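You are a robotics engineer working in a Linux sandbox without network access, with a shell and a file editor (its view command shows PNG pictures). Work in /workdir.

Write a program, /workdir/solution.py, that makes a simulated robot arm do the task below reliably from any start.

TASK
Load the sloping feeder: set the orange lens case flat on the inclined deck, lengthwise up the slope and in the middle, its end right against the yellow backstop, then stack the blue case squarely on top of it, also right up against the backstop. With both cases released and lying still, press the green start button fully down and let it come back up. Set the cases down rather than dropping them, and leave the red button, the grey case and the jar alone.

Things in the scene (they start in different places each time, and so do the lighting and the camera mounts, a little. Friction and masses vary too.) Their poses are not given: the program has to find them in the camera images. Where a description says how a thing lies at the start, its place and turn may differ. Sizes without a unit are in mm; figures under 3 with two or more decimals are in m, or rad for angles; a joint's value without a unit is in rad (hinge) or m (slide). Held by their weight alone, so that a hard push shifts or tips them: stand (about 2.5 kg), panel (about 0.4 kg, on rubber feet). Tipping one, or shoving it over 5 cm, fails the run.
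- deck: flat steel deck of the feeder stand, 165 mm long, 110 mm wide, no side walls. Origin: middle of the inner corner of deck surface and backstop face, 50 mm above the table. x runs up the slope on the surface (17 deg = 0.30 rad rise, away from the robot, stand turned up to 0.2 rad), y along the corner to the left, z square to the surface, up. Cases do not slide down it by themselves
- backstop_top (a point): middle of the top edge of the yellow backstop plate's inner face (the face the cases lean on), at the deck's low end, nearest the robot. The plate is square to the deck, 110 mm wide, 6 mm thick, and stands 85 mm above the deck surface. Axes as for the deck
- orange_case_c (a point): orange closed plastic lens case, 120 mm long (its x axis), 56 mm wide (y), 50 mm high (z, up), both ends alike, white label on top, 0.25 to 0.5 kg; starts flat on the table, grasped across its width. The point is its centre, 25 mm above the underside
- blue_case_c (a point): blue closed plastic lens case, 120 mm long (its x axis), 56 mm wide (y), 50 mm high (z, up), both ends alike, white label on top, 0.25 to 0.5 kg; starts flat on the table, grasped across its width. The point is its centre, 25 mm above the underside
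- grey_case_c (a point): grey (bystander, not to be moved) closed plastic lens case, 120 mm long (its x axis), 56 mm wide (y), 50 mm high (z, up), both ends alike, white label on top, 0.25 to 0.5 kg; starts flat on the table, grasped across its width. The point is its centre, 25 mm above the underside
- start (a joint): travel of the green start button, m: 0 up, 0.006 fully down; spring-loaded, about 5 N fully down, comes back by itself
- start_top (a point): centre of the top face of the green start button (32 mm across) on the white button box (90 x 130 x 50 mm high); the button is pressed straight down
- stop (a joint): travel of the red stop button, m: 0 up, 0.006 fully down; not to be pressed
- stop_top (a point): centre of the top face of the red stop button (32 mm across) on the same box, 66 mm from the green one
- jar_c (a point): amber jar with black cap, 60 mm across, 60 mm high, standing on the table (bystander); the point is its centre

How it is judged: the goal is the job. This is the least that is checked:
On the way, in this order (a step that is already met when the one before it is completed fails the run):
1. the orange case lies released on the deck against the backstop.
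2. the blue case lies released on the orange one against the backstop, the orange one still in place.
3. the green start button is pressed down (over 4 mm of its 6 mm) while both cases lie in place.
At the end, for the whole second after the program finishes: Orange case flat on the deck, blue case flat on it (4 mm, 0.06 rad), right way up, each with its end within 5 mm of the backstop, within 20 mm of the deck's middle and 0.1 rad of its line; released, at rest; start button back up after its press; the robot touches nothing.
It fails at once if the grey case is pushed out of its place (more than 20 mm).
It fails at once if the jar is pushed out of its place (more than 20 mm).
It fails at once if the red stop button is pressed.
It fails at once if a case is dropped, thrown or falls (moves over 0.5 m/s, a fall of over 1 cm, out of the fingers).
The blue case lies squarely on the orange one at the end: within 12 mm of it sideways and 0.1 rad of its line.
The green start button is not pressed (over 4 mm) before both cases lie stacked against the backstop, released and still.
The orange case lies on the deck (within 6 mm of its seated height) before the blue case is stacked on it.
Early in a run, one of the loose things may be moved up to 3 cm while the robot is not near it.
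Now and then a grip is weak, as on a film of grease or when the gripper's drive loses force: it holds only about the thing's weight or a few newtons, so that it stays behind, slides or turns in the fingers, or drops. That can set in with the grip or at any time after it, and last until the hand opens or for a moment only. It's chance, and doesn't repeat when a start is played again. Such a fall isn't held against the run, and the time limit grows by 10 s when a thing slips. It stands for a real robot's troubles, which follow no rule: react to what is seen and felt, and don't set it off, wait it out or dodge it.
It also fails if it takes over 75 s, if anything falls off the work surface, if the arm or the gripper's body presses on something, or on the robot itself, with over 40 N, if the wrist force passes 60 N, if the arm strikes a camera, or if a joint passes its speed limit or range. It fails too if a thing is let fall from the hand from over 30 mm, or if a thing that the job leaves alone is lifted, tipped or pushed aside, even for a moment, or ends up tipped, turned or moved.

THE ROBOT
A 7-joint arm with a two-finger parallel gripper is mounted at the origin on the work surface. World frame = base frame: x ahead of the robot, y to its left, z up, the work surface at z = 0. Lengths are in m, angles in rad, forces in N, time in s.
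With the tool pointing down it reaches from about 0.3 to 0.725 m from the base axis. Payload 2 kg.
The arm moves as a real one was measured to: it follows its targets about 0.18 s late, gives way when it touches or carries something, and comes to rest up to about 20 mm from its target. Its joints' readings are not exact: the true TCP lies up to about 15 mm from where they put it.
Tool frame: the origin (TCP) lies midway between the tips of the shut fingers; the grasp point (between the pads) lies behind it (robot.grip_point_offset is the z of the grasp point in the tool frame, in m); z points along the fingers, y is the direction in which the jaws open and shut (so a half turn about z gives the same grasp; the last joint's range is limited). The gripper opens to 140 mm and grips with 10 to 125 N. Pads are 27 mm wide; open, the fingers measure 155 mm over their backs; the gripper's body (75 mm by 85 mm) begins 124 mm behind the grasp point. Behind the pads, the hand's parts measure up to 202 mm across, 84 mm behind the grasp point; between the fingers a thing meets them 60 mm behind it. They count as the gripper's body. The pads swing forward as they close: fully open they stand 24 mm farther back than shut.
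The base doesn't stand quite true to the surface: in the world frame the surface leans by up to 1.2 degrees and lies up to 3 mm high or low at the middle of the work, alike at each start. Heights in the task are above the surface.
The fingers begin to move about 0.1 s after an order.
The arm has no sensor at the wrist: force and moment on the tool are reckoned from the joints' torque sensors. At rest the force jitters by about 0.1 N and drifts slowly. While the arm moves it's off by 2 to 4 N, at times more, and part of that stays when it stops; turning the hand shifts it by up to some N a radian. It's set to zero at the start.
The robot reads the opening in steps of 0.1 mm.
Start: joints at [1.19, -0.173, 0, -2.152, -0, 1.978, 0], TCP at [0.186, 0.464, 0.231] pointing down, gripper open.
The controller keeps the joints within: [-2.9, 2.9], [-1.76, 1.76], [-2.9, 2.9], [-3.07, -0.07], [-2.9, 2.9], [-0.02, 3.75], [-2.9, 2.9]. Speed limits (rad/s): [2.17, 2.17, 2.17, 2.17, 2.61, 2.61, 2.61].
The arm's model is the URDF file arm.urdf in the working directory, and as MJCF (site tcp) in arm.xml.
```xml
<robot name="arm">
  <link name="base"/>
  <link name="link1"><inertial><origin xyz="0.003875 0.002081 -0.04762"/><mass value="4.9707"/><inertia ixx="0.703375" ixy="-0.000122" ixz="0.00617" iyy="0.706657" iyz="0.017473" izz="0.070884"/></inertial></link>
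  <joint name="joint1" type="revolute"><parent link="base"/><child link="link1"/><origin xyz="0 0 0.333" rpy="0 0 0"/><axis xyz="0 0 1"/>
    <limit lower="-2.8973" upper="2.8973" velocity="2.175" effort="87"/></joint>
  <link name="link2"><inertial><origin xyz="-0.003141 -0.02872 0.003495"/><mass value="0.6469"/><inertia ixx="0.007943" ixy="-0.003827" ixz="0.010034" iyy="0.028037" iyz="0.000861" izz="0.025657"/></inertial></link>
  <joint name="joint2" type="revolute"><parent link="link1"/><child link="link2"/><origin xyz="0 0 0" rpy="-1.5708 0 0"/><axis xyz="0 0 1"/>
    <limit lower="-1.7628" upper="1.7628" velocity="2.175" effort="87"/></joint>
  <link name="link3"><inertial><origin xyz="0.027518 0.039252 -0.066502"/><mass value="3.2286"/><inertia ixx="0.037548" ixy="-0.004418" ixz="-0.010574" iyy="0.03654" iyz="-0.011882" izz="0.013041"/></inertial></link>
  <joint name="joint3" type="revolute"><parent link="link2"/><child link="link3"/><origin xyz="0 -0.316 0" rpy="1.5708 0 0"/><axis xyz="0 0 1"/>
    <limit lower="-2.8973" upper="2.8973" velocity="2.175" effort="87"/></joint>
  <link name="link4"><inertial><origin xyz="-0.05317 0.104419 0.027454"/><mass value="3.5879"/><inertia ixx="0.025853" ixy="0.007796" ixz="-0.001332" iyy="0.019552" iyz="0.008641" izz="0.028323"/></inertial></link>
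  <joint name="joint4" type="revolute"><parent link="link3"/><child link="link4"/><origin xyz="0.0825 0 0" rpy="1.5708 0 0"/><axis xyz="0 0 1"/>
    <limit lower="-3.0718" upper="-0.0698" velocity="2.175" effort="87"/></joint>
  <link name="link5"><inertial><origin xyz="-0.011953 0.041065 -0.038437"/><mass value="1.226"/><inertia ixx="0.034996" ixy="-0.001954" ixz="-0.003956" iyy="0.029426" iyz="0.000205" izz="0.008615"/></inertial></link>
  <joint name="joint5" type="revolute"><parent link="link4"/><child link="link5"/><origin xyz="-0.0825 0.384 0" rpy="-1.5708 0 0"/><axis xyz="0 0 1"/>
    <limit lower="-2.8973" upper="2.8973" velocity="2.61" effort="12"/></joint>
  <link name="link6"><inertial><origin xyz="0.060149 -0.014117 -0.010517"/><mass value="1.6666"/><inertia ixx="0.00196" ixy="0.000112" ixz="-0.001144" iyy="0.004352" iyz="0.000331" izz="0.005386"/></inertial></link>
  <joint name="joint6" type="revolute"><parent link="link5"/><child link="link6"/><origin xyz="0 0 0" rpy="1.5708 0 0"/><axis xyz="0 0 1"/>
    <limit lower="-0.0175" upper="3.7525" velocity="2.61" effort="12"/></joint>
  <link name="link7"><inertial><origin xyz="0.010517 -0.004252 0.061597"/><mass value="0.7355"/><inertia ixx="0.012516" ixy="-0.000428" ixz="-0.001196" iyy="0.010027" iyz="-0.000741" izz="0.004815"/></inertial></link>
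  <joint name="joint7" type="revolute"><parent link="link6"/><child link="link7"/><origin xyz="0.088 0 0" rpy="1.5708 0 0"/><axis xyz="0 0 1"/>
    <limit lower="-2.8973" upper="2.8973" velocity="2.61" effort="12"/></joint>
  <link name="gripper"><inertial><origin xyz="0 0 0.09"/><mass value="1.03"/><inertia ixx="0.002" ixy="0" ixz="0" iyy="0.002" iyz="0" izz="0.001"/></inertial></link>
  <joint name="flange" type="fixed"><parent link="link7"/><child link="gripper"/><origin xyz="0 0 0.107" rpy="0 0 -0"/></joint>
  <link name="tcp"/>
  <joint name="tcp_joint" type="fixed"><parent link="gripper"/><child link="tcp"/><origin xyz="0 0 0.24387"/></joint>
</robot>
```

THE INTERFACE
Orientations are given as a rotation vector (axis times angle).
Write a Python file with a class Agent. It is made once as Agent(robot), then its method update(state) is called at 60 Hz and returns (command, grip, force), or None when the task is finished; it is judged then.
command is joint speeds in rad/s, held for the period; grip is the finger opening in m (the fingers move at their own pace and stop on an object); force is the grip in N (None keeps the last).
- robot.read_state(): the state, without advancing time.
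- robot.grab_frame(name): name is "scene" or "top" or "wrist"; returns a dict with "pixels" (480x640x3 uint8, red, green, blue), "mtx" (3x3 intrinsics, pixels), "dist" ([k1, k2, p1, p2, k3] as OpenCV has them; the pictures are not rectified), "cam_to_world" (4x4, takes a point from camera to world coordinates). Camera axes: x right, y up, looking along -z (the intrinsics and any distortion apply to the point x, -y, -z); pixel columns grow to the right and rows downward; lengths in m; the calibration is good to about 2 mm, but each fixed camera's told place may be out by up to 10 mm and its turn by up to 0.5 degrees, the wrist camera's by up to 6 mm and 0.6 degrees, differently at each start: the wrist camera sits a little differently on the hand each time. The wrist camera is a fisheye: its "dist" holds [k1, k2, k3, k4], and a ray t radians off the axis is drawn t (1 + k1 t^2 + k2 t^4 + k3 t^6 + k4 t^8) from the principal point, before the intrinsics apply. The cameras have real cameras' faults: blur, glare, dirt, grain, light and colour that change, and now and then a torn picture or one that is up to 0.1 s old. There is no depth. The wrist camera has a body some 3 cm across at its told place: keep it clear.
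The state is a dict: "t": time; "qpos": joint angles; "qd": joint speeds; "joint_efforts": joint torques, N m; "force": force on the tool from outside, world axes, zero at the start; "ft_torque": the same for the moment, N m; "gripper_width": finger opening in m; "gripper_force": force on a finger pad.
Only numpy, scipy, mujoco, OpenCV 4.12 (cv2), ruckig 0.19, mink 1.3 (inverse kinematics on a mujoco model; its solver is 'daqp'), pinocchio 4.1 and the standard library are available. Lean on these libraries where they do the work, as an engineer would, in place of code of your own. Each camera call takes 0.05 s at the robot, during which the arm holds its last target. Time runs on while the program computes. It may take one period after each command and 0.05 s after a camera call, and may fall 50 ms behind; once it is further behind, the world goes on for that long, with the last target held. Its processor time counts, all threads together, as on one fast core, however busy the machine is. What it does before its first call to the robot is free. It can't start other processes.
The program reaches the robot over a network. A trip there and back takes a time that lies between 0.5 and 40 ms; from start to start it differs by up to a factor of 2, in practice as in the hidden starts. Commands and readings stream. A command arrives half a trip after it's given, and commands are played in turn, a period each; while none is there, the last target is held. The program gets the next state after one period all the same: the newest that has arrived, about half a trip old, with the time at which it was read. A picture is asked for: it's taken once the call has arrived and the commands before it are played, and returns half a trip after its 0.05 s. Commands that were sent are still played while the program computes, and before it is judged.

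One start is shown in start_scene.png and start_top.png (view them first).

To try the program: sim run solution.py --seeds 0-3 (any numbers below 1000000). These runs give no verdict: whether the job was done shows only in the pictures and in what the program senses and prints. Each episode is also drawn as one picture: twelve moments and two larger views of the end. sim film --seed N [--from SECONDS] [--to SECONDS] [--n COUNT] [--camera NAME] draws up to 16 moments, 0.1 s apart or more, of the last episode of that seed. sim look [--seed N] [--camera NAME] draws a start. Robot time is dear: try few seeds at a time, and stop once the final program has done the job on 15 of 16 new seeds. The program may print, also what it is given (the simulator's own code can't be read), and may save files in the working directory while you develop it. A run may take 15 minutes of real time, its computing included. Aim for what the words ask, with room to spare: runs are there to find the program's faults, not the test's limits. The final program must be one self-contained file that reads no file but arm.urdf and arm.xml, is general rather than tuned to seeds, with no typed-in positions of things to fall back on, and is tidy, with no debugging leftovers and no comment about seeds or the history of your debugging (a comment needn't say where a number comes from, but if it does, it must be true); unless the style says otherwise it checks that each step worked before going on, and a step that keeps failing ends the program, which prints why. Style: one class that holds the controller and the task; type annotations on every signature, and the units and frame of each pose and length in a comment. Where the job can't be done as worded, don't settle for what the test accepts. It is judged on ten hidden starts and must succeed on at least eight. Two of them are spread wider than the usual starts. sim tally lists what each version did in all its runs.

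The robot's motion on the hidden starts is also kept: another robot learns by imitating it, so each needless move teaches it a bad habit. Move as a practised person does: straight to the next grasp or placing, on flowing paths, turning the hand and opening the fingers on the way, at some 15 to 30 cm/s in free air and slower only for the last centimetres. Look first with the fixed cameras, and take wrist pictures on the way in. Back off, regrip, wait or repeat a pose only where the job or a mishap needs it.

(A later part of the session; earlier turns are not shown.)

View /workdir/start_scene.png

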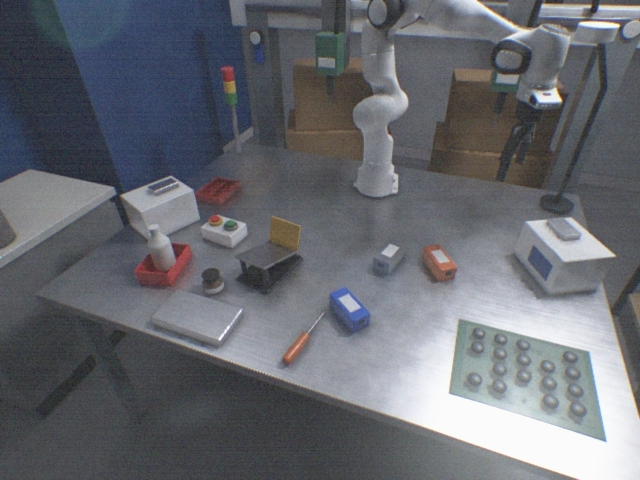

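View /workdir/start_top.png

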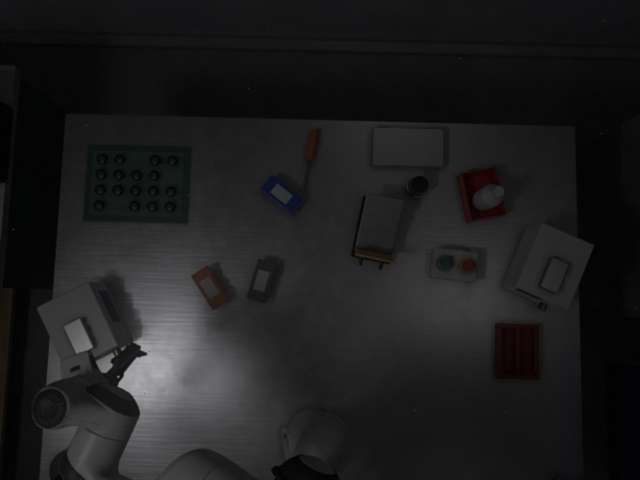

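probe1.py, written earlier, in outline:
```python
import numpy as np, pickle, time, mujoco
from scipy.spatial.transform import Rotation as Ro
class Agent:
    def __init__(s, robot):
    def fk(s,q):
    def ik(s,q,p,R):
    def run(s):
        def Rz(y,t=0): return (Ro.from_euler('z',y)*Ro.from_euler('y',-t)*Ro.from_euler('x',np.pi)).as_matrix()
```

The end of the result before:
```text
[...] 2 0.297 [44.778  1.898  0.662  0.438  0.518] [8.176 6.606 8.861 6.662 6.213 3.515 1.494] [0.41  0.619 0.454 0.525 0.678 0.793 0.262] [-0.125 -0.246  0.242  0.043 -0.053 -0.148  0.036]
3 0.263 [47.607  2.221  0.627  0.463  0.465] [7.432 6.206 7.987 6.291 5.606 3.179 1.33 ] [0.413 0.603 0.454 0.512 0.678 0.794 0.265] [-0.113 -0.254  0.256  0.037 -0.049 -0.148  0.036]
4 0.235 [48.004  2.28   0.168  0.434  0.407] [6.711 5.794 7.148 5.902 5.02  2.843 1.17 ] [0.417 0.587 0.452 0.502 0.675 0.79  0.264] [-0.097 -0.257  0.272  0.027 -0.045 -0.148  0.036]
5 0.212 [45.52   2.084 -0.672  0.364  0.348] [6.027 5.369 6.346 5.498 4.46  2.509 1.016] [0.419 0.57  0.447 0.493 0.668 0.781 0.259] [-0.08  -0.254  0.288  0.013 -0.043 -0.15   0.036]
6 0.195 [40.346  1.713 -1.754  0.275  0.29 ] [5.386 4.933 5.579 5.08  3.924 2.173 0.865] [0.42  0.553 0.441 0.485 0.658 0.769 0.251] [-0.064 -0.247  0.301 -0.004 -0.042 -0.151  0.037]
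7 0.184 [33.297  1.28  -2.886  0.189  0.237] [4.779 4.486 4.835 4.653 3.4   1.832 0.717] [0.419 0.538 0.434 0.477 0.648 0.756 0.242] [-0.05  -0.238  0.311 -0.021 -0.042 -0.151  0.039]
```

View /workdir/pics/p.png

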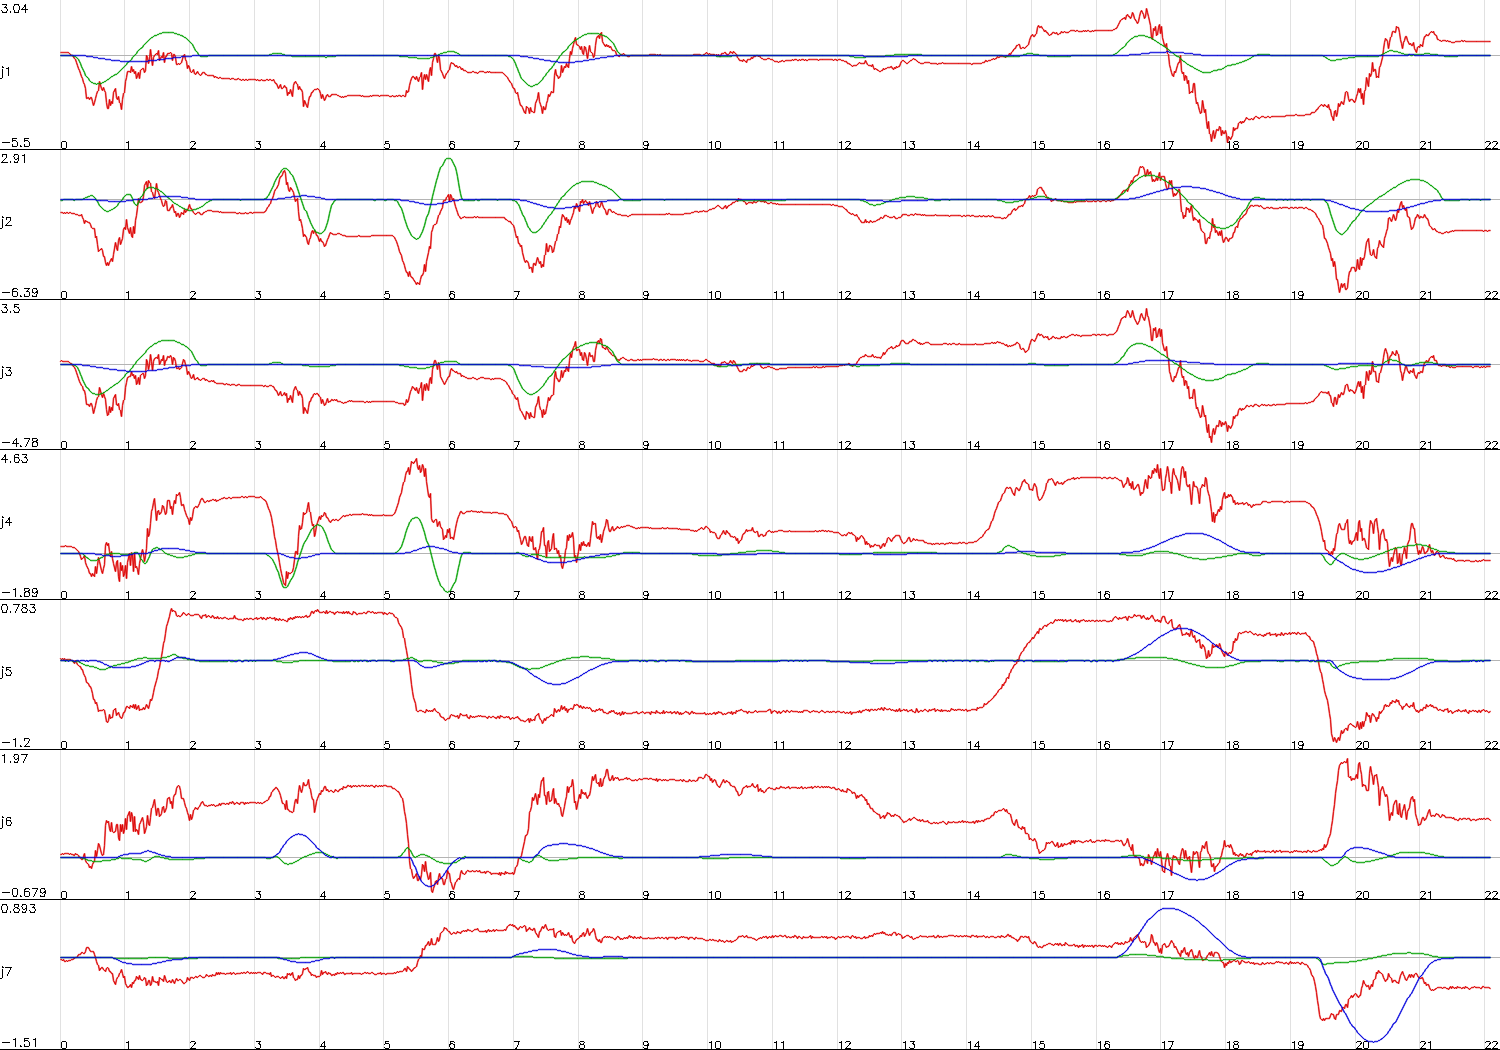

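```bash
cd /workdir; cat > idfit.py <<'E'
import pickle,glob,numpy as np,mujoco
from scipy.optimize import least_squares
from multiprocessing import Pool
np.set_printoptions(precision=3,suppress=True,linewidth=160)
class Arm:
    def __init__(s,x,q0,sub=4):
        s.m=m=mujoco.MjModel.from_xml_path('arm.xml');s.d=mujoco.MjData(m);m.opt.gravity[:]=0;m.opt.timestep=1/60/sub;s.sub=sub
        m.opt.integrator=3;m.dof_solimp[:,:2]=[.99,.999];m.dof_solref[:,0]=.01
        s.Kq=x[:7];m.dof_damping[:]=x[7:14];m.dof_frictionloss[:]=x[14:21];s.Kx=np.repeat(x[21:23],3);s.Dx=np.repeat(x[23:25],3);s.dl=x[25];s.tf=x[26];s.b=x[27:34]
        s.d.qpos[:]=q0;s.h=[q0.copy()]*12;s.f=q0.copy();s.J=np.zeros((6,7));s.ext=lambda p,v:np.zeros(3);mujoco.mj_forward(m,s.d);s.F=np.zeros(3)
    def step(s,qt):
        s.h=s.h[1:]+[qt.copy()];m,d,J=s.m,s.d,s.J
        mujoco.mj_jacSite(m,d,J[:3],J[3:],0)
        K=np.diag(s.Kq)+J.T@(s.Kx[:,None]*J);D=J.T@(s.Dx[:,None]*J)
        for k in range(s.sub):
            u=10+(k+1)/s.sub-s.dl*60;u=min(max(u,0),10.999);i=int(u);a=u-i
            s.f+=(s.h[i]*(1-a)+s.h[i+1]*a-s.f)*(1-np.exp(-m.opt.timestep/s.tf))
            s.F=s.ext(d.site_xpos[0],J[:3]@d.qvel)
            d.qfrc_applied[:]=K@(s.f-d.qpos)-D@d.qvel+s.b+J[:3].T@s.F;mujoco.mj_step(m,d)
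        return d.qpos.copy()
if __name__=='__main__':
  L=pickle.load(open(sorted(glob.glob('data/p1*'))[0],'rb'))
  q=np.array([l[0]['qpos'] for l in L]);qt=np.array([l[1] for l in L])
  x0=np.r_[40,30,50,25,35,25,10,4,6,5,5,3,2,1,.5,.6,.5,.6,.7,.8,.3,400,15,37,2,.04,.03,np.zeros(7)]
  sc=np.where(x0==0,.3,x0)
  def res(z):
    x=x0*np.exp(z);x[27:]=z[27:]*.3
    A=Arm(x,q[0]);return np.r_[(np.array([A.step(a) for a in qt[:-1]])-q[1:])[::3].ravel()*1e3,z*3]
  P=Pool(4)
  def jac(z):
    r=P.map(res,[z]+[z+.02*e for e in np.eye(len(z))]);return (np.array(r[1:])-r[0]).T/.02
  print(res(0*x0).std())
  r=least_squares(res,0*x0,jac,max_nfev=25);x=x0*np.exp(r.x);x[27:]=r.x[27:]*.3
  print(r.fun.std(),x[:7],x[7:14],x[14:21],x[21:27],x[27:]);np.save('armx.npy',x)
E
OMP_NUM_THREADS=1 timeout 900 python idfit.py
```

```text
6.619312636236463
2.3189464925043826 [ 45.754  48.904  42.251  31.472 122.731  40.486  26.803] [ 3.42   8.068  1.979  6.547 10.333  1.854  2.031] [0.722 1.07  0.755 0.845 2.499 1.512 0.933] [306.224  22.981  22.992   2.752   0.047   0.05 ] [ 0.016  0.684 -0.303 -0.316 -0.05   0.211 -0.102]
```

```bash
cd /workdir; cat > ctl.py <<'E'
import pickle,glob,numpy as np,itertools
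from idfit import Arm
from probe1 import Agent
from scipy.spatial.transform import Rotation as Ro
from multiprocessing import Pool
A=Agent(None);x=np.load('armx.npy')
L=pickle.load(open(sorted(glob.glob('data/p1*'))[0],'rb'));qr=np.array([l[1] for l in L])[:960]
FK=[A.fk(q) for q in qr];Pr=np.array([f[0] for f in FK])
def go(a):
    kp,ki,tau,lead,fr,extra=a
    xx=x.copy();xx[25]+=extra
    arm=Arm(xx,qr[0]);q=qr[0];I=np.zeros(7);z=np.zeros(7);E=[];Er=[];Q=[]
    for i in range(len(qr)):
        v=(qr[i]-qr[max(i-1,0)])*60;k=max(i-tau,0);e=qr[k]-q;I+=ki*e/60
        J=FK[i][2];K=np.diag(x[:7])+J.T@(np.repeat(x[21:23],3)[:,None]*J)
        z+=(np.sign(v)-z)*(1-np.exp(-np.abs(v)/60/.001))
        D=np.diag(x[7:14])+J.T@(np.repeat(x[23:25],3)[:,None]*J)
        ff=lead*v if lead>=0 else -lead*np.linalg.solve(K,D@v)
        p,R,_=A.fk(q);E.append(Pr[k]-p);Er.append(Ro.from_matrix(R@FK[k][1].T).magnitude())
        q=arm.step(qr[i]+ff+kp*e+I+fr*np.linalg.solve(K,x[14:21]*z))
    E=np.linalg.norm(E,axis=1)*1e3;Er=np.array(Er)*1e3;ends=np.array([2,4,6,8.5,11,13.2,15.4]);ix=(ends*60).astype(int)+12
    return a,E.max().round(1),E.mean().round(2),E[ix].round(1),E[560:].max().round(1),Er.max().round(0),Er[ix].max().round(0)
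if __name__=='__main__':
  R=Pool(4).map(go,[(kp,ki,tau,lead,fr,.01) for kp in [0,.7,1.5] for ki in [2,5] for tau,lead in [(13,0),(7,.1),(6,-1),(7,-1)] for fr in [0,.8]])
  for r in R: print(*r)
E
OMP_NUM_THREADS=1 python ctl.py
```

```text
(0, 2, 13, 0, 0, 0.01) 17.1 5.19 [ 9.9  8.1  9.3 12.8  0.8  1.6  2.4] 6.6 54.0 27.0
(0, 2, 13, 0, 0.8, 0.01) 13.3 4.2 [ 9.5  8.   8.  10.5  2.1  0.4  1. ] 5.4 34.0 26.0
(0, 2, 7, 0.1, 0, 0.01) 18.9 5.77 [12.6 10.8 11.6 12.6  0.7  1.4  2.6] 6.4 46.0 23.0
(0, 2, 7, 0.1, 0.8, 0.01) 17.5 5.14 [11.3  9.7 11.  10.4  2.5  0.9  1.3] 5.6 31.0 24.0
(0, 2, 6, -1, 0, 0.01) 21.1 5.88 [ 6.2 13.2 15.7  4.1  1.1  1.8  2.9] 6.7 39.0 17.0
(0, 2, 6, -1, 0.8, 0.01) 19.6 5.17 [ 6.5 13.  14.7  3.6  2.7  0.8  1.2] 6.0 32.0 10.0
(0, 2, 7, -1, 0, 0.01) 18.6 5.05 [ 5.9 11.1 12.7  5.   0.9  2.   2.8] 6.5 37.0 18.0
(0, 2, 7, -1, 0.8, 0.01) 16.8 4.34 [ 4.9 10.2 11.9  3.   3.   0.8  1.2] 5.4 26.0 10.0
(0, 5, 13, 0, 0, 0.01) 22.4 7.0 [20.2 17.8 13.6  6.4  3.8  3.9  2.9] 7.9 36.0 31.0
(0, 5, 13, 0, 0.8, 0.01) 14.4 4.85 [12.5  7.1  9.1  4.5  1.9  2.4  4.1] 6.0 31.0 20.0
(0, 5, 7, 0.1, 0, 0.01) 30.3 10.97 [11.7 17.9 19.1 18.8  7.3  7.4  6.3] 16.4 63.0 35.0
(0, 5, 7, 0.1, 0.8, 0.01) 21.3 7.71 [ 6.7 11.8  7.8 11.4  5.   5.5  4.1] 9.1 47.0 36.0
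(0, 5, 6, -1, 0, 0.01) 40.1 12.27 [ 8.6 18.6 21.5 26.5  4.2  8.1  4.8] 19.5 79.0 62.0
(0, 5, 6, -1, 0.8, 0.01) 31.7 8.72 [ 7.2 11.6 18.4 16.2  2.2  6.   3.5] 13.8 55.0 38.0
(0, 5, 7, -1, 0, 0.01) 31.8 9.54 [ 8.7 13.7 17.8 17.9  6.4  6.7  2. ] 13.9 54.0 33.0
(0, 5, 7, -1, 0.8, 0.01) 21.9 6.71 [ 7.   8.  11.3  9.8  4.2  1.9  3. ] 9.1 41.0 30.0
(0.7, 2, 13, 0, 0, 0.01) 12.8 3.14 [3.2 2.6 2.8 4.5 0.6 3.6 1.4] 5.9 38.0 20.0
(0.7, 2, 13, 0, 0.8, 0.01) 9.7 2.4 [4.3 4.6 5.  2.4 0.7 0.5 0.4] 3.1 25.0 12.0
(0.7, 2, 7, 0.1, 0, 0.01) 16.8 3.74 [3.8 0.7 5.9 4.6 0.4 3.1 1.1] 5.7 37.0 10.0
(0.7, 2, 7, 0.1, 0.8, 0.01) 12.0 2.8 [4.8 3.3 3.5 2.6 0.4 0.7 0.4] 2.6 24.0 7.0
(0.7, 2, 6, -1, 0, 0.01) 17.3 3.71 [6.1 3.1 4.2 1.1 0.5 3.3 1.2] 5.8 36.0 10.0
(0.7, 2, 6, -1, 0.8, 0.01) 13.1 2.91 [3.6 4.2 5.1 2.1 0.5 0.2 0.2] 3.1 21.0 6.0
(0.7, 2, 7, -1, 0, 0.01) 14.8 3.24 [4.3 2.9 4.2 1.5 0.3 3.1 1.2] 5.6 34.0 10.0
(0.7, 2, 7, -1, 0.8, 0.01) 11.1 2.27 [1.5 3.2 4.1 1.2 0.4 0.4 0.2] 3.0 20.0 4.0
(0.7, 5, 13, 0, 0, 0.01) 14.8 3.66 [8.4 3.2 2.9 4.7 0.7 2.9 1.4] 3.8 28.0 8.0
(0.7, 5, 13, 0, 0.8, 0.01) 13.6 3.52 [5.  7.8 9.4 3.  1.6 1.8 2.1] 5.3 27.0 19.0
(0.7, 5, 7, 0.1, 0, 0.01) 21.6 5.08 [ 9.5  7.1 13.5  8.5  0.9  1.4  2.2] 4.1 37.0 21.0
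(0.7, 5, 7, 0.1, 0.8, 0.01) 15.1 3.7 [2.9 5.8 6.7 5.3 0.9 0.5 1.4] 4.6 28.0 10.0
(0.7, 5, 6, -1, 0, 0.01) 26.1 5.72 [11.5 10.3 14.9  9.1  0.4  1.5  0.7] 4.6 41.0 32.0
(0.7, 5, 6, -1, 0.8, 0.01) 19.4 4.41 [1.5 7.3 8.  7.8 1.9 0.7 1.7] 4.6 36.0 25.0
(0.7, 5, 7, -1, 0, 0.01) 20.2 4.88 [11.   9.  11.8  9.1  0.7  0.8  1.1] 5.3 32.0 21.0
(0.7, 5, 7, -1, 0.8, 0.01) 15.2 3.37 [1.6 5.9 7.  5.7 0.9 0.4 0.6] 4.5 26.0 14.0
(1.5, 2, 13, 0, 0, 0.01) 1446.7 310.89 [  5.6   1.4  20.6 239.3 786.7 972.3 846.1] 1446.7 3129.0 2861.0
(1.5, 2, 13, 0, 0.8, 0.01) 8.8 2.55 [5.  3.  2.9 3.6 0.9 0.8 0.8] 3.8 22.0 7.0
(1.5, 2, 7, 0.1, 0, 0.01) 1444.2 364.15 [  18.5   44.1  160.5  299.7  925.9  787.9 1007.5] 1394.0 3141.0 2970.0
(1.5, 2, 7, 0.1, 0.8, 0.01) 1440.7 331.64 [  11.4   17.3   46.6   56.9 1440.7  447.9  668.6] 1440.7 3119.0 2902.0
(1.5, 2, 6, -1, 0, 0.01) 1465.7 406.19 [  20.6   61.1  262.7  643.2 1030.5  839.4  809.9] 1465.7 3139.0 2803.0
(1.5, 2, 6, -1, 0.8, 0.01) 1497.6 360.13 [  10.7   28.2   81.   246.3  523.7  764.8 1244.1] 1497.6 3141.0 2193.0
(1.5, 2, 7, -1, 0, 0.01) 1478.6 383.71 [  18.9   49.9  194.9  333.6  934.4 1038.6  806.9] 1478.6 3141.0 3099.0
(1.5, 2, 7, -1, 0.8, 0.01) 1500.6 295.13 [   8.8   15.7   39.4   68.1 1308.7  938.8  237.3] 1500.6 3128.0 3110.0
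(1.5, 5, 13, 0, 0, 0.01) 1477.1 529.91 [  12.9  160.4  879.2  801.   686.6  946.7 1076. ] 1477.1 3141.0 2498.0
(1.5, 5, 13, 0, 0.8, 0.01) 1442.4 433.89 [   8.6   53.6  285.7  970.5  624.1 1162.   811.1] 1431.2 3128.0 2364.0
(1.5, 5, 7, 0.1, 0, 0.01) 1583.9 533.3 [ 43.1 161.1 545.2 894.5 458.  366.8 756.2] 1442.1 3141.0 2489.0
(1.5, 5, 7, 0.1, 0.8, 0.01) 1438.3 507.29 [ 30.6 101.1 960.6 804.2 450.7 362.6 505.4] 1426.2 3138.0 2937.0
(1.5, 5, 6, -1, 0, 0.01) 1422.6 506.87 [  45.5  184.9  869.9  598.9  670.1 1073.   555.4] 1233.1 3136.0 2780.0
(1.5, 5, 6, -1, 0.8, 0.01) 1537.1 509.73 [  31.6  115.3  942.   673.9  328.   286.1 1132.4] 1471.9 3136.0 2536.0
(1.5, 5, 7, -1, 0, 0.01) 1434.6 510.46 [ 43.7 168.2 254.1 725.6 749.9 730.6 726.8] 1310.6 3141.0 2851.0
(1.5, 5, 7, -1, 0.8, 0.01) 1525.5 489.07 [  28.   100.  1174.1  572.9  295.6 1255.6  524.1] 1522.4 3141.0 2985.0
```

```bash
cd /workdir; python - <<'E'
s=open('ctl.py').read()
s=s.replace("ff=lead*v if lead>=0 else -lead*np.linalg.solve(K,D@v)","ac=(qr[i]-2*qr[max(i-1,0)]+qr[max(i-2,0)])*3600;ff=np.linalg.solve(K,D@v+lead*MS[i]@ac)")
s=s.replace("def go(a)","""import mujoco
MS=[]
for q in qr:
    A.d.qpos[:]=q;mujoco.mj_forward(A.m,A.d);M=np.zeros((7,7))
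    for j in range(7): mujoco.mj_mulM(A.m,A.d,M[j],np.eye(7)[j])
    MS.append(M)
def go(a)""")
s=s.replace("[(kp,ki,tau,lead,fr,.01) for kp in [0,.7,1.5] for ki in [2,5] for tau,lead in [(13,0),(7,.1),(6,-1),(7,-1)] for fr in [0,.8]]","[(kp,ki,tau,lead,fr,ex) for kp in [0,.4] for ki in [1.5,3] for tau,lead in [(7,1),(8,1),(7,.7)] for fr in [.9] for ex in [-.01,.01,.03]]")
open('ctl.py','w').write(s)
E
OMP_NUM_THREADS=1 python ctl.py
```

```text
(0, 1.5, 7, 1, 0.9, -0.01) 8.4 1.74 [3.4 2.4 3.1 3.3 0.3 0.4 0.4] 1.3 13.0 6.0
(0, 1.5, 7, 1, 0.9, 0.01) 3.9 0.93 [1.  0.4 1.1 1.1 0.2 0.1 0.1] 1.5 6.0 2.0
(0, 1.5, 7, 1, 0.9, 0.03) 6.0 2.47 [5.6 4.8 3.6 1.9 0.8 0.4 0.6] 3.6 13.0 9.0
(0, 1.5, 8, 1, 0.9, -0.01) 12.3 2.83 [6.5 4.1 5.4 5.5 0.6 0.7 0.7] 1.4 20.0 11.0
(0, 1.5, 8, 1, 0.9, 0.01) 7.8 1.57 [2.9 2.1 2.7 3.2 0.3 0.4 0.3] 1.4 12.0 5.0
(0, 1.5, 8, 1, 0.9, 0.03) 3.4 1.09 [1.7 0.7 1.2 0.9 0.4 0.1 0.2] 1.9 6.0 3.0
(0, 1.5, 7, 0.7, 0.9, -0.01) 8.1 1.81 [4.2 0.9 1.8 4.  0.3 0.4 0.4] 1.5 13.0 10.0
(0, 1.5, 7, 0.7, 0.9, 0.01) 8.3 1.87 [0.9 3.2 5.1 1.7 0.3 0.2 0.2] 2.7 16.0 7.0
(0, 1.5, 7, 0.7, 0.9, 0.03) 11.8 3.58 [5.8 6.8 8.6 2.4 2.1 0.7 0.7] 4.4 19.0 8.0
(0, 3, 7, 1, 0.9, -0.01) 6.6 2.05 [2.1 3.5 4.7 1.  1.3 0.5 0.5] 4.7 14.0 4.0
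(0, 3, 7, 1, 0.9, 0.01) 4.1 1.24 [1.8 3.3 0.6 0.4 0.4 0.3 0.4] 1.4 6.0 5.0
(0, 3, 7, 1, 0.9, 0.03) 10.7 3.08 [5.4 7.7 0.9 2.3 3.  0.5 1.1] 6.8 18.0 9.0
(0, 3, 8, 1, 0.9, -0.01) 10.4 3.18 [3.8 5.9 8.  2.2 1.7 0.6 1.4] 4.9 18.0 5.0
(0, 3, 8, 1, 0.9, 0.01) 7.5 2.13 [1.9 3.3 4.5 1.1 1.8 0.6 0.6] 5.1 15.0 4.0
(0, 3, 8, 1, 0.9, 0.03) 5.2 1.55 [2.6 2.9 1.1 0.6 0.6 0.5 0.6] 2.7 8.0 5.0
(0, 3, 7, 0.7, 0.9, -0.01) 7.0 1.69 [2.2 0.9 1.6 2.1 0.4 0.5 0.5] 1.7 14.0 6.0
(0, 3, 7, 0.7, 0.9, 0.01) 9.4 2.58 [1.7 6.4 1.8 2.8 2.  0.5 1.3] 4.7 16.0 5.0
(0, 3, 7, 0.7, 0.9, 0.03) 13.4 4.06 [ 5.3 11.8  3.9  2.7  4.   0.7  1.5] 7.7 24.0 6.0
(0.4, 1.5, 7, 1, 0.9, -0.01) 6.7 1.33 [2.5 1.6 1.6 1.9 0.2 0.3 0.3] 1.2 10.0 5.0
(0.4, 1.5, 7, 1, 0.9, 0.01) 3.4 0.76 [0.8 0.6 0.8 0.5 0.1 0.2 0.3] 1.6 5.0 2.0
(0.4, 1.5, 7, 1, 0.9, 0.03) 5.2 1.73 [3.7 2.6 1.6 1.3 0.6 0.3 0.3] 2.9 7.0 5.0
(0.4, 1.5, 8, 1, 0.9, -0.01) 9.6 2.11 [4.5 2.4 2.4 3.1 0.3 0.5 0.5] 1.5 16.0 8.0
(0.4, 1.5, 8, 1, 0.9, 0.01) 6.3 1.23 [2.1 1.7 1.8 1.7 0.2 0.3 0.4] 1.3 10.0 4.0
(0.4, 1.5, 8, 1, 0.9, 0.03) 3.5 0.83 [1.2 0.6 0.9 0.3 0.2 0.2 0.3] 1.8 5.0 2.0
(0.4, 1.5, 7, 0.7, 0.9, -0.01) 6.2 1.26 [2.6 0.5 0.9 2.3 0.2 0.4 0.4] 1.3 10.0 5.0
(0.4, 1.5, 7, 0.7, 0.9, 0.01) 4.9 1.18 [0.6 1.9 2.5 0.5 0.1 0.1 0.2] 1.7 10.0 4.0
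(0.4, 1.5, 7, 0.7, 0.9, 0.03) 9.0 2.55 [3.9 5.1 5.8 2.1 0.2 0.3 0.4] 3.0 17.0 6.0
(0.4, 3, 7, 1, 0.9, -0.01) 6.0 1.33 [1.6 1.9 1.4 1.3 0.3 0.2 0.4] 1.4 9.0 3.0
(0.4, 3, 7, 1, 0.9, 0.01) 4.2 1.0 [1.1 1.1 0.9 0.1 0.2 0.3 0.6] 1.7 5.0 4.0
(0.4, 3, 7, 1, 0.9, 0.03) 4.7 1.86 [3.2 3.1 1.5 1.8 0.7 0.4 0.2] 3.1 10.0 7.0
(0.4, 3, 8, 1, 0.9, -0.01) 8.1 1.97 [2.9 2.6 2.2 2.2 0.3 0.3 0.5] 1.5 13.0 5.0
(0.4, 3, 8, 1, 0.9, 0.01) 5.7 1.39 [1.5 2.1 1.9 1.  0.5 0.4 0.8] 1.7 8.0 2.0
(0.4, 3, 8, 1, 0.9, 0.03) 3.9 1.05 [1.3 0.6 1.  0.4 0.2 0.5 0.5] 1.9 5.0 4.0
(0.4, 3, 7, 0.7, 0.9, -0.01) 5.6 1.17 [2.5 1.3 2.1 2.  0.4 0.4 0.6] 1.7 9.0 4.0
(0.4, 3, 7, 0.7, 0.9, 0.01) 6.2 1.29 [0.3 2.1 1.5 0.3 0.6 0.5 0.4] 2.2 10.0 3.0
(0.4, 3, 7, 0.7, 0.9, 0.03) 12.2 2.77 [3.2 7.8 4.9 2.5 1.  0.6 0.5] 3.5 18.0 9.0
```

```bash
cd /workdir; cat > vis.py <<'E'
from __future__ import annotations
import itertools
from typing import Any
import cv2
import numpy as np
from scipy.optimize import least_squares
from scipy.spatial.transform import Rotation
Array = np.ndarray
View = dict[str, Any]
#VIS
# ---------------------------------------------------------------- the things
# Lengths are in m, angles in rad. A pose is a 4x4 matrix that takes a point from the
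# thing's own frame to the world frame, unless its comment names another frame.
CASE = np.array([0.120, 0.056, 0.050])   # m, along the case's x, y, z; origin at its centre
LABEL = np.array([0.060, 0.034])         # m, along the case's x, y; measured in pictures
SLOPE = np.radians(17.0)                 # rad, rise of the deck
DECK_HEIGHT = 0.050                      # m, deck origin above the table
BACKSTOP = np.array([0.006, 0.110, 0.085])  # m, along the deck's x, y, z
BUTTON_RADIUS = 0.016                    # m
BUTTON_HEIGHT = 0.066                    # m, top face above the table; measured by touch
BUTTON_SPACING = 0.066                   # m, from the green button to the red one
REACH = (0.25, 0.80)                     # m from the base axis, where things are looked for

# Hue and half-width of each colour, in degrees.
HUES = {"orange": (21, 15), "blue": (226, 22), "yellow": (47, 14), "green": (138, 35), "red": (358, 14)}


def box(size: Array, centre: tuple[float, float, float] = (0.0, 0.0, 0.0)) -> Array:
    """Corners of a box; m, in the thing's frame."""
    return np.array(list(itertools.product((-0.5, 0.5), repeat=3))) * size + centre


def puck(radius: float, height: float) -> Array:
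    """Rim points of a cylinder that hangs below the origin; m, in the thing's frame."""
    return np.array([(radius * np.cos(a), radius * np.sin(a), z)
                     for z in (0.0, -height) for a in np.linspace(0, 2 * np.pi, 16, endpoint=False)])


# The coloured, convex part by which each thing is known; m, in the thing's frame.
CASE_SHAPE = box(CASE - 0.001)
LABEL_SHAPE = box(np.r_[LABEL, 0.0], (0.0, 0.0, CASE[2] / 2))[::2]
SHAPES = {"orange": CASE_SHAPE, "blue": CASE_SHAPE,
          "yellow": box(BACKSTOP, (-BACKSTOP[0] / 2, 0.0, BACKSTOP[2] / 2)),
          "green": puck(BUTTON_RADIUS, 0.006), "red": puck(BUTTON_RADIUS, 0.006)}


# ---------------------------------------------------------------- geometry
def pose(position: Array | tuple[float, ...], yaw: float = 0.0, pitch: float = 0.0, roll: float = 0.0) -> Array:
    """Pose from a position (m) and turns (rad) about z, the new y and the new x."""
    matrix = np.eye(4)
    matrix[:3, :3] = Rotation.from_euler("ZYX", (yaw, pitch, roll)).as_matrix()
    matrix[:3, 3] = position
    return matrix


def coordinates(matrix: Array) -> Array:
    """x, y, z (m) and yaw, pitch, roll (rad) of a pose, in the frame it is given in."""
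    return np.r_[matrix[:3, 3], Rotation.from_matrix(matrix[:3, :3]).as_euler("ZYX")]


def transform(matrix: Array, points: Array) -> Array:
    """Points (m) taken through a pose."""
    return points @ matrix[:3, :3].T + matrix[:3, 3]


def wrap(angle: float, period: float = np.pi) -> float:
    """The equivalent angle (rad) nearest to zero."""
    return (angle + period / 2) % period - period / 2


# ---------------------------------------------------------------- vision
def make_view(frame: dict[str, Array]) -> View:
    """A white-balanced picture; "pose" takes OpenCV camera axes to the world frame (m)."""
    sample = frame["pixels"][40:-40:8, 120:-120:8].reshape(-1, 3).astype(float) + 1.0
    ratios = sample / sample.mean(axis=1, keepdims=True)
    grey = (sample.max(axis=1) < 245) & (sample.min(axis=1) > 12) & (np.ptp(ratios, axis=1) < 0.4)
    cast = np.median(ratios[grey], axis=0) if grey.sum() > 50 else np.ones(3)
    rgb = cv2.transform(cv2.GaussianBlur(frame["pixels"], (3, 3), 0.6), np.diag(cast.min() / cast))
    return {"rgb": rgb, "mtx": np.array(frame["mtx"], float), "dist": np.array(frame["dist"], float),
            "pose": frame["cam_to_world"] @ np.diag([1.0, -1.0, -1.0, 1.0]), "fisheye": len(frame["dist"]) == 4}


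def project(view: View, points: Array) -> Array:
    """Pixels of points given in the world frame (m)."""
    local = (points - view["pose"][:3, 3]) @ view["pose"][:3, :3]
    local[:, 2] = np.maximum(local[:, 2], 1e-3)
    model = cv2.fisheye if view["fisheye"] else cv2
    return model.projectPoints(local[:, None], np.zeros(3), np.zeros(3), view["mtx"], view["dist"])[0][:, 0]


def back_project(view: View, pixel: Array, height: float) -> Array:
    """The point (m, world frame) at a given world z (m) that is drawn at a pixel."""
    model = cv2.fisheye if view["fisheye"] else cv2
    flat = model.undistortPoints(np.array(pixel, float).reshape(1, 1, 2), view["mtx"], view["dist"])
    ray, eye = view["pose"][:3, :3] @ np.r_[flat.ravel(), 1.0], view["pose"][:3, 3]
    return eye + ray * (height - eye[2]) / min(ray[2], -1e-3)


def likeness(rgb: Array, colour: str) -> Array:
    """How much each pixel looks like a colour, 0 to 1."""
    hue, saturation, value = cv2.split(cv2.cvtColor(rgb.astype(np.float32), cv2.COLOR_RGB2HSV))
    centre, width = HUES[colour]
    off = np.abs(hue - centre)
    match = np.clip(2.0 - np.minimum(off, 360.0 - off) * (1.5 / width), 0.0, 1.0)
    return match * np.clip((saturation * value / (value + 8.0) - 0.10) / 0.30, 0.0, 1.0)


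def outline(view: View, shape: Array, thing: Array, count: int) -> tuple[Array, Array]:
    """Points along a convex shape's silhouette and their neighbours; m, in the thing's frame."""
    local = transform(np.linalg.inv(view["pose"]) @ thing, shape)
    flat = local[:, :2] / np.maximum(local[:, 2:], 1e-3)
    ring = cv2.convexHull(np.float32(flat * 1000), returnPoints=False).ravel()
    ring = np.r_[ring, ring[0]]
    run = np.r_[0.0, np.cumsum(np.linalg.norm(np.diff(project(view, transform(thing, shape[ring])), axis=0), axis=1))]
    at = (np.arange(count) + 0.5) / count * run[-1]
    here, ahead = (np.stack([np.interp(s, run, axis) for axis in shape[ring].T], axis=1) for s in (at, at + 0.05))
    return here, ahead


def shows_label(view: View, colour: str, thing: Array) -> bool:
    """Whether the thing is a case with its top towards the camera."""
    sight = view["pose"][:3, 3] - thing[:3, 3]
    return SHAPES[colour] is CASE_SHAPE and thing[:3, 2] @ sight > 0.25 * np.linalg.norm(sight)


def match(view: View, colour: str, guesses: list[Array], radius: float) -> tuple[float, Array]:
    """The guess that best matches the picture when slid level by up to radius (m), and its score."""
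    shape, middle = SHAPES[colour], SHAPES[colour].mean(axis=0)
    centre = transform(guesses[0], middle)
    pixel = project(view, centre[None])[0]
    density = view["mtx"][0, 0] / np.linalg.norm(centre - view["pose"][:3, 3])  # pixels per m
    extent = np.linalg.norm(shape - middle, axis=1).max() * 1.3 + 0.008
    zoom = min(1.0, 28.0 / (extent * density))
    half, slide = int(extent * density * zoom) + 1, int(radius * density * zoom) + 1
    size = 2 * (half + slide) + 1
    to_patch = np.c_[np.eye(2) * zoom, half + slide - pixel * zoom]
    patch = likeness(cv2.warpAffine(view["rgb"], to_patch, (size, size)), colour)
    best = 0.0, guesses[0]
    for guess in guesses:
        template = np.zeros((2 * half + 1, 2 * half + 1), np.uint8)
        for part, shade in [(shape, 255)] + [(LABEL_SHAPE, 0)] * int(shows_label(view, colour, guess)):
            rim = project(view, transform(guess, outline(view, part, guess, 48)[0]))
            cv2.fillPoly(template, [np.int32(((rim - pixel) * zoom + half) * 16)], shade, cv2.LINE_AA, 4)
        if template.any():
            scores = cv2.matchTemplate(patch + 0.02, template.astype(np.float32) / 255, cv2.TM_CCOEFF_NORMED)
            _, score, _, spot = cv2.minMaxLoc(scores)
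            if score > best[0]:
                shift = back_project(view, pixel + (np.array(spot) - slide) / zoom, centre[2]) - centre
                best = score, pose(shift) @ guess
    return best


def find_edges(view: View, colour: str, thing: Array, span: int) -> tuple[Array, Array, Array, int]:
    """Colour edges within span pixels of a thing's outline: the model's points (m, thing's
    frame), the edges' pixels and normals, and the number of points that were tried."""
    parts = [(SHAPES[colour], 1.0, 64)] + [(LABEL_SHAPE, -1.0, 32)] * int(shows_label(view, colour, thing))
    points, pixels, normals = [], [], []
    for shape, side, count in parts:
        here, ahead = outline(view, shape, thing, count)
        pixel = project(view, transform(thing, here))
        along = project(view, transform(thing, ahead)) - pixel
        along /= np.linalg.norm(along, axis=1, keepdims=True) + 1e-9
        points.append(here), pixels.append(pixel), normals.append(side * along[:, ::-1] * (1.0, -1.0))
    points, pixels, normals = np.vstack(points), np.vstack(pixels), np.vstack(normals)
    steps = np.arange(-span - 3.0, span + 3.5)
    grid = np.float32(pixels[:, None] + normals[:, None] * steps[:, None])
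    strips = cv2.remap(view["rgb"], grid, None, cv2.INTER_LINEAR, borderMode=cv2.BORDER_REPLICATE)
    like = likeness(strips, colour)
    fall = (like[:, 1:-5] + like[:, 2:-4] - like[:, 4:-2] - like[:, 5:-1]) / 2
    index = np.argmax(fall * (1.0 - 0.3 * np.abs(steps[3:-3]) / span), axis=1)
    rows = np.arange(len(points))
    # The edge lies where the colour is half-way between those on its two sides.
    window = strips[rows[:, None], index[:, None] + np.arange(7)].astype(float)
    contrast = window[:, 0] - window[:, 6]
    share = np.einsum("nkc,nc->nk", window - window[:, 6:], contrast) / ((contrast ** 2).sum(axis=1)[:, None] + 1.0)
    offset = steps[index] + np.clip(share, 0.0, 1.0).sum(axis=1) - 0.5
    seen = fall[rows, index] > 0.2
    return points[seen], (pixels + normals * offset[:, None])[seen], normals[seen], len(points)


def fit(view: View, colour: str, guess: Array, axes: Array, spread: tuple[float, ...]) -> tuple[float, Array]:
    """The pose that fits the picture's edges, and the share of the outline that agrees with it.
    The guess may move along and about the axes of a pose's frame: spread is the doubt in
    x, y, z (m) and about x, y, z (rad), and 0 where it is to stay."""
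    spread, free = np.array(spread), np.flatnonzero(spread)
    turn, pivot = axes[:3, :3], transform(guess, SHAPES[colour].mean(axis=0))

    def moved(amounts: Array) -> Array:
        step = np.zeros(6)
        step[free] = amounts * spread[free]
        change = np.eye(4)
        change[:3, :3] = cv2.Rodrigues(turn @ step[3:])[0]
        change[:3, 3] = pivot - change[:3, :3] @ pivot + turn @ step[:3]
        return change @ guess

    def misses(amounts: Array) -> Array:
        gaps = project(view, transform(moved(amounts), points)) - pixels
        return np.r_[(gaps * normals).sum(axis=1), 0.7 * amounts]

    amounts = np.zeros(len(free))
    for span, tolerance in ((8, 2.0), (4, 1.0), (3, 0.7)) if view["fisheye"] else ((3, 1.0), (2, 0.7)):
        points, pixels, normals, tried = find_edges(view, colour, moved(amounts), span)
        if len(points) < 12:
            return 0.0, guess
        result = least_squares(misses, amounts, loss="cauchy", f_scale=tolerance, max_nfev=5, ftol=1e-2)
        amounts = result.x
    return float(np.sum(np.abs(result.fun[:len(points)]) < 1.2) / tried), moved(amounts)


def candidates(view: View, colour: str, height: float) -> list[Array]:
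    """Places (m, world frame) within reach, at a given world z (m), of a colour's largest blobs."""
    mask = np.uint8(likeness(view["rgb"], colour) > 0.4)
    _, _, stats, centres = cv2.connectedComponentsWithStats(mask)
    places = [back_project(view, centres[i], height)
              for i in np.argsort(-stats[1:, 4])[:25] + 1 if stats[i, 4] >= 12]
    return [place for place in places if place[0] > 0 and REACH[0] < np.hypot(*place[:2]) < REACH[1]][:6]
#ENDVIS
E
cat > v.py <<'E'
import pickle,glob,time
from vis import *
cv2.setNumThreads(1)
np.set_printoptions(precision=3,suppress=True,linewidth=160)
D=[pickle.load(open(f,'rb')) for f in sorted(glob.glob('data/p0*'))]
def draw(im,v,c,T):
    for sh in [SHAPES[c]]+[LABEL_SHAPE]*int(shows_label(v,c,T)):
        for p in project(v,transform(T,outline(v,sh,T,30)[0])): cv2.circle(im,np.int32(p*2+.5),1,(255,0,255),-1)
for k,d in enumerate(D):
  for c in ['orange','blue','yellow','green','red']:
    s=f'{k} {c:7s}'
    for n in ['top','scene']:
        t=time.process_time();v=make_view(d[n][0])
        z={'yellow':.05,'green':.066,'red':.066}.get(c,.025);R=[]
        for p in candidates(v,c,.09 if c=='yellow' else z):
            if c=='yellow': G=[pose((p[0]+.015,p[1],z),y,-SLOPE) for y in np.linspace(-.4,.4,5)]
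            elif c in('green','red'): G=[pose(p)]
            else: G=[pose(p,y) for y in np.arange(12)*np.pi/12]
            R.append(match(v,c,G,.025))
        R.sort(key=lambda r:-r[0])
        if not R: s+=' none';continue
        q,T=fit(v,c,R[0][1],np.eye(4),(.02,.02,0,0,0,.2 if c not in('green','red') else 0))
        s+=f' | {R[0][0]:.2f} ({R[1][0] if len(R)>1 else 0:.2f}) q{q:.2f} {coordinates(T)[[0,1,3]]} {1e3*(time.process_time()-t):.0f}ms'
    print(s)
E
OMP_NUM_THREADS=1 python v.py
```

```text
0 orange  | 0.90 (0.44) q1.00 [0.456 0.084 1.942] 114ms | 0.90 (0.39) q0.99 [0.482 0.071 1.939] 67ms
0 blue    | 0.91 (0.00) q0.93 [0.424 0.436 1.366] 43ms | 0.82 (0.64) q0.74 [0.446 0.418 1.369] 83ms
0 yellow  | 0.94 (0.33) q0.98 [ 0.505 -0.145  0.201] 39ms | 0.96 (0.29) q0.98 [ 0.532 -0.155  0.148] 42ms
0 green   | 0.90 (0.00) q0.44 [ 0.474 -0.316  0.   ] 22ms | 0.83 (0.00) q1.00 [ 0.505 -0.323  0.   ] 28ms
0 red     | 0.68 (0.39) q1.00 [ 0.483 -0.381  0.   ] 27ms | 0.84 (0.33) q1.00 [ 0.506 -0.392  0.   ] 19ms
1 orange  | 0.86 (0.40) q0.78 [0.555 0.056 2.325] 36ms | 0.95 (0.40) q0.96 [0.534 0.053 2.31 ] 43ms
1 blue    | 0.49 (0.39) q0.62 [0.393 0.269 1.863] 34ms | 0.93 (0.65) q0.78 [0.373 0.269 1.861] 37ms
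1 yellow  | 0.94 (0.42) q0.89 [ 0.49  -0.11  -0.201] 28ms | 0.93 (0.32) q0.84 [ 0.475 -0.117 -0.246] 27ms
1 green   | 0.88 (0.00) q0.95 [ 0.554 -0.38   0.   ] 14ms | 0.87 (0.00) q0.94 [ 0.538 -0.383  0.   ] 14ms
1 red     | 0.68 (0.18) q0.98 [ 0.553 -0.443  0.   ] 14ms | 0.86 (0.33) q1.00 [ 0.534 -0.45   0.   ] 16ms
2 orange  | 0.81 (0.55) q0.75 [0.608 0.293 2.711] 72ms | 0.93 (0.72) q0.99 [0.614 0.301 2.719] 64ms
2 blue    | 0.89 (0.47) q0.96 [ 0.684 -0.029  2.212] 35ms | 0.94 (0.64) q0.93 [ 0.687 -0.019  2.199] 44ms
2 yellow  | 0.97 (0.42) q0.97 [ 0.449 -0.116  0.038] 24ms | 0.95 (0.27) q1.00 [ 0.459 -0.106  0.023] 20ms
2 green   | 0.92 (0.00) q0.91 [ 0.445 -0.283  0.   ] 13ms | 0.91 (0.00) q0.78 [ 0.453 -0.273  0.   ] 13ms
2 red     | 0.75 (0.00) q1.00 [ 0.42  -0.346  0.   ] 14ms | 0.88 (0.32) q1.00 [ 0.426 -0.334  0.   ] 16ms
3 orange  | 0.92 (0.49) q1.00 [0.704 0.105 2.944] 65ms | 0.88 (0.75) q0.97 [0.695 0.111 2.958] 77ms
3 blue    | 0.92 (0.00) q0.98 [ 0.467  0.241 -0.054] 22ms | 0.93 (0.63) q0.95 [ 0.463  0.247 -0.05 ] 33ms
3 yellow  | 0.93 (0.44) q0.77 [ 0.522 -0.139 -0.154] 25ms | 0.95 (0.29) q0.88 [ 0.521 -0.129 -0.233] 23ms
3 green   | 0.91 (0.00) q0.77 [ 0.569 -0.344  0.   ] 14ms | 0.84 (0.00) q0.92 [ 0.567 -0.326  0.   ] 12ms
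3 red     | 0.74 (0.00) q1.00 [ 0.587 -0.406  0.   ] 13ms | 0.83 (0.32) q1.00 [ 0.585 -0.388  0.   ] 15ms
4 orange  | 0.91 (0.40) q1.00 [0.512 0.05  2.514] 37ms | 0.70 (0.66) q0.46 [0.509 0.047 2.592] 54ms
4 blue    | 0.90 (0.49) q0.94 [0.53  0.419 1.785] 33ms | 0.82 (0.66) q0.72 [0.521 0.421 1.798] 44ms
4 yellow  | 0.86 (0.42) q0.58 [ 0.506 -0.207 -0.233] 26ms | 0.91 (0.30) q0.92 [ 0.524 -0.209 -0.187] 23ms
4 green   | 0.89 (0.00) q0.92 [ 0.499 -0.419  0.   ] 15ms | 0.79 (0.00) q0.72 [ 0.499 -0.428  0.   ] 18ms
4 red     | 0.68 (0.00) q1.00 [ 0.481 -0.48   0.   ] 15ms | 0.83 (0.33) q1.00 [ 0.479 -0.493  0.   ] 14ms
5 orange  | 0.91 (0.42) q0.99 [0.577 0.117 1.572] 43ms | 0.94 (0.50) q0.81 [0.577 0.11  1.577] 62ms
5 blue    | 0.83 (0.00) q0.93 [0.408 0.228 0.42 ] 26ms | 0.90 (0.64) q0.94 [0.409 0.223 0.393] 35ms
5 yellow  | 0.92 (0.40) q0.77 [ 0.54  -0.109 -0.105] 26ms | 0.90 (0.33) q0.86 [ 0.549 -0.119 -0.145] 22ms
5 green   | 0.89 (0.00) q0.70 [ 0.511 -0.318  0.   ] 14ms | 0.86 (0.43) q0.75 [ 0.511 -0.329  0.   ] 15ms
5 red     | 0.71 (0.26) q0.98 [ 0.496 -0.382  0.   ] 14ms | 0.85 (0.51) q1.00 [ 0.497 -0.395  0.   ] 18ms
6 orange  | 0.92 (0.49) q0.91 [0.544 0.371 0.822] 46ms | 0.95 (0.59) q0.97 [0.536 0.379 0.79 ] 46ms
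6 blue    | 0.88 (0.49) q0.92 [0.678 0.152 0.773] 36ms | 0.92 (0.66) q0.91 [0.671 0.159 0.763] 36ms
6 yellow  | 0.91 (0.44) q0.91 [ 0.529 -0.099 -0.105] 30ms | 0.88 (0.32) q0.81 [ 0.521 -0.093 -0.12 ] 23ms
6 green   | 0.93 (0.00) q0.72 [ 0.521 -0.308  0.   ] 14ms | 0.93 (0.00) q0.80 [ 0.505 -0.302  0.   ] 13ms
6 red     | 0.74 (0.00) q1.00 [ 0.534 -0.373  0.   ] 13ms | 0.90 (0.30) q1.00 [ 0.518 -0.368  0.   ] 15ms
7 orange  | 0.93 (0.43) q1.00 [0.546 0.039 1.562] 68ms | 0.83 (0.66) q0.85 [0.557 0.044 1.573] 74ms
7 blue    | 0.92 (0.00) q1.00 [0.435 0.398 0.089] 23ms | 0.76 (0.63) q0.85 [0.445 0.403 0.071] 34ms
7 yellow  | 0.87 (0.39) q0.72 [ 0.434 -0.242 -0.057] 27ms | 0.94 (0.00) q0.83 [ 0.451 -0.235 -0.102] 17ms
7 green   | 0.86 (0.62) q0.95 [ 0.433 -0.414  0.   ] 13ms | 0.82 (0.00) q0.61 [ 0.443 -0.407  0.   ] 13ms
7 red     | 0.71 (0.00) q1.00 [ 0.439 -0.479  0.   ] 14ms | 0.29 (0.00) q0.30 [ 0.292 -0.588  0.   ] 13ms
8 orange  | 0.89 (0.39) q0.97 [0.645 0.183 1.943] 34ms | 0.92 (0.30) q0.99 [0.657 0.186 1.949] 45ms
8 blue    | 0.93 (0.48) q1.00 [0.484 0.29  0.305] 35ms | 0.91 (0.65) q0.99 [0.501 0.292 0.281] 34ms
8 yellow  | 0.90 (0.39) q0.80 [ 0.465 -0.093  0.125] 28ms | 0.94 (0.29) q0.81 [ 0.487 -0.086 -0.001] 21ms
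8 green   | 0.87 (0.00) q0.86 [ 0.499 -0.383  0.   ] 14ms none
8 red     | 0.71 (0.27) q0.89 [ 0.499 -0.45   0.   ] 14ms | 0.71 (0.32) q0.69 [ 0.51  -0.442  0.   ] 14ms
9 orange  | 0.90 (0.37) q0.95 [0.537 0.059 2.734] 35ms | 0.92 (0.38) q0.96 [0.527 0.06  2.746] 57ms
9 blue    | 0.92 (0.00) q0.99 [0.675 0.163 1.813] 31ms | 0.94 (0.66) q0.80 [0.661 0.165 1.808] 43ms
9 yellow  | 0.92 (0.38) q0.81 [ 0.542 -0.123  0.063] 25ms | 0.97 (0.30) q0.88 [ 0.54  -0.118  0.048] 24ms
9 green   | 0.93 (0.00) q0.62 [ 0.557 -0.31   0.   ] 15ms | 0.90 (0.00) q0.83 [ 0.55  -0.303  0.   ] 14ms
9 red     | 0.69 (0.35) q1.00 [ 0.545 -0.375  0.   ] 17ms | 0.83 (0.34) q1.00 [ 0.537 -0.369  0.   ] 18ms
10 orange  | 0.93 (0.45) q1.00 [0.413 0.219 2.867] 54ms | 0.87 (0.39) q0.96 [0.425 0.212 2.887] 61ms
10 blue    | 0.93 (0.00) q1.00 [0.519 0.042 1.654] 27ms | 0.85 (0.65) q0.72 [0.53  0.035 1.708] 36ms
10 yellow  | 0.73 (0.40) q0.45 [ 0.409 -0.186 -0.245] 41ms | 0.92 (0.27) q0.84 [ 0.421 -0.19  -0.229] 34ms
10 green   | 0.85 (0.00) q0.91 [ 0.486 -0.343  0.   ] 17ms | 0.74 (0.00) q0.77 [ 0.494 -0.351  0.   ] 14ms
10 red     | 0.67 (0.33) q1.00 [ 0.468 -0.407  0.   ] 15ms | 0.78 (0.34) q0.69 [ 0.476 -0.414  0.   ] 15ms
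11 orange  | 0.90 (0.38) q0.99 [0.564 0.151 2.964] 57ms | 0.86 (0.48) q0.94 [ 0.57   0.155 -0.127] 47ms
11 blue    | 0.88 (0.48) q0.89 [0.554 0.314 0.685] 38ms | 0.84 (0.70) q0.97 [0.56  0.319 0.683] 48ms
11 yellow  | 0.94 (0.41) q0.75 [ 0.584 -0.05  -0.232] 29ms | 0.94 (0.34) q0.73 [ 0.6   -0.039 -0.222] 30ms
11 green   | 0.85 (0.00) q0.97 [ 0.38  -0.371  0.   ] 14ms | 0.84 (0.00) q0.86 [ 0.4   -0.357  0.   ] 17ms
11 red     | 0.63 (0.15) q1.00 [ 0.388 -0.437  0.   ] 15ms | 0.41 (0.31) q0.41 [0.68  0.171 0.   ] 17ms
```

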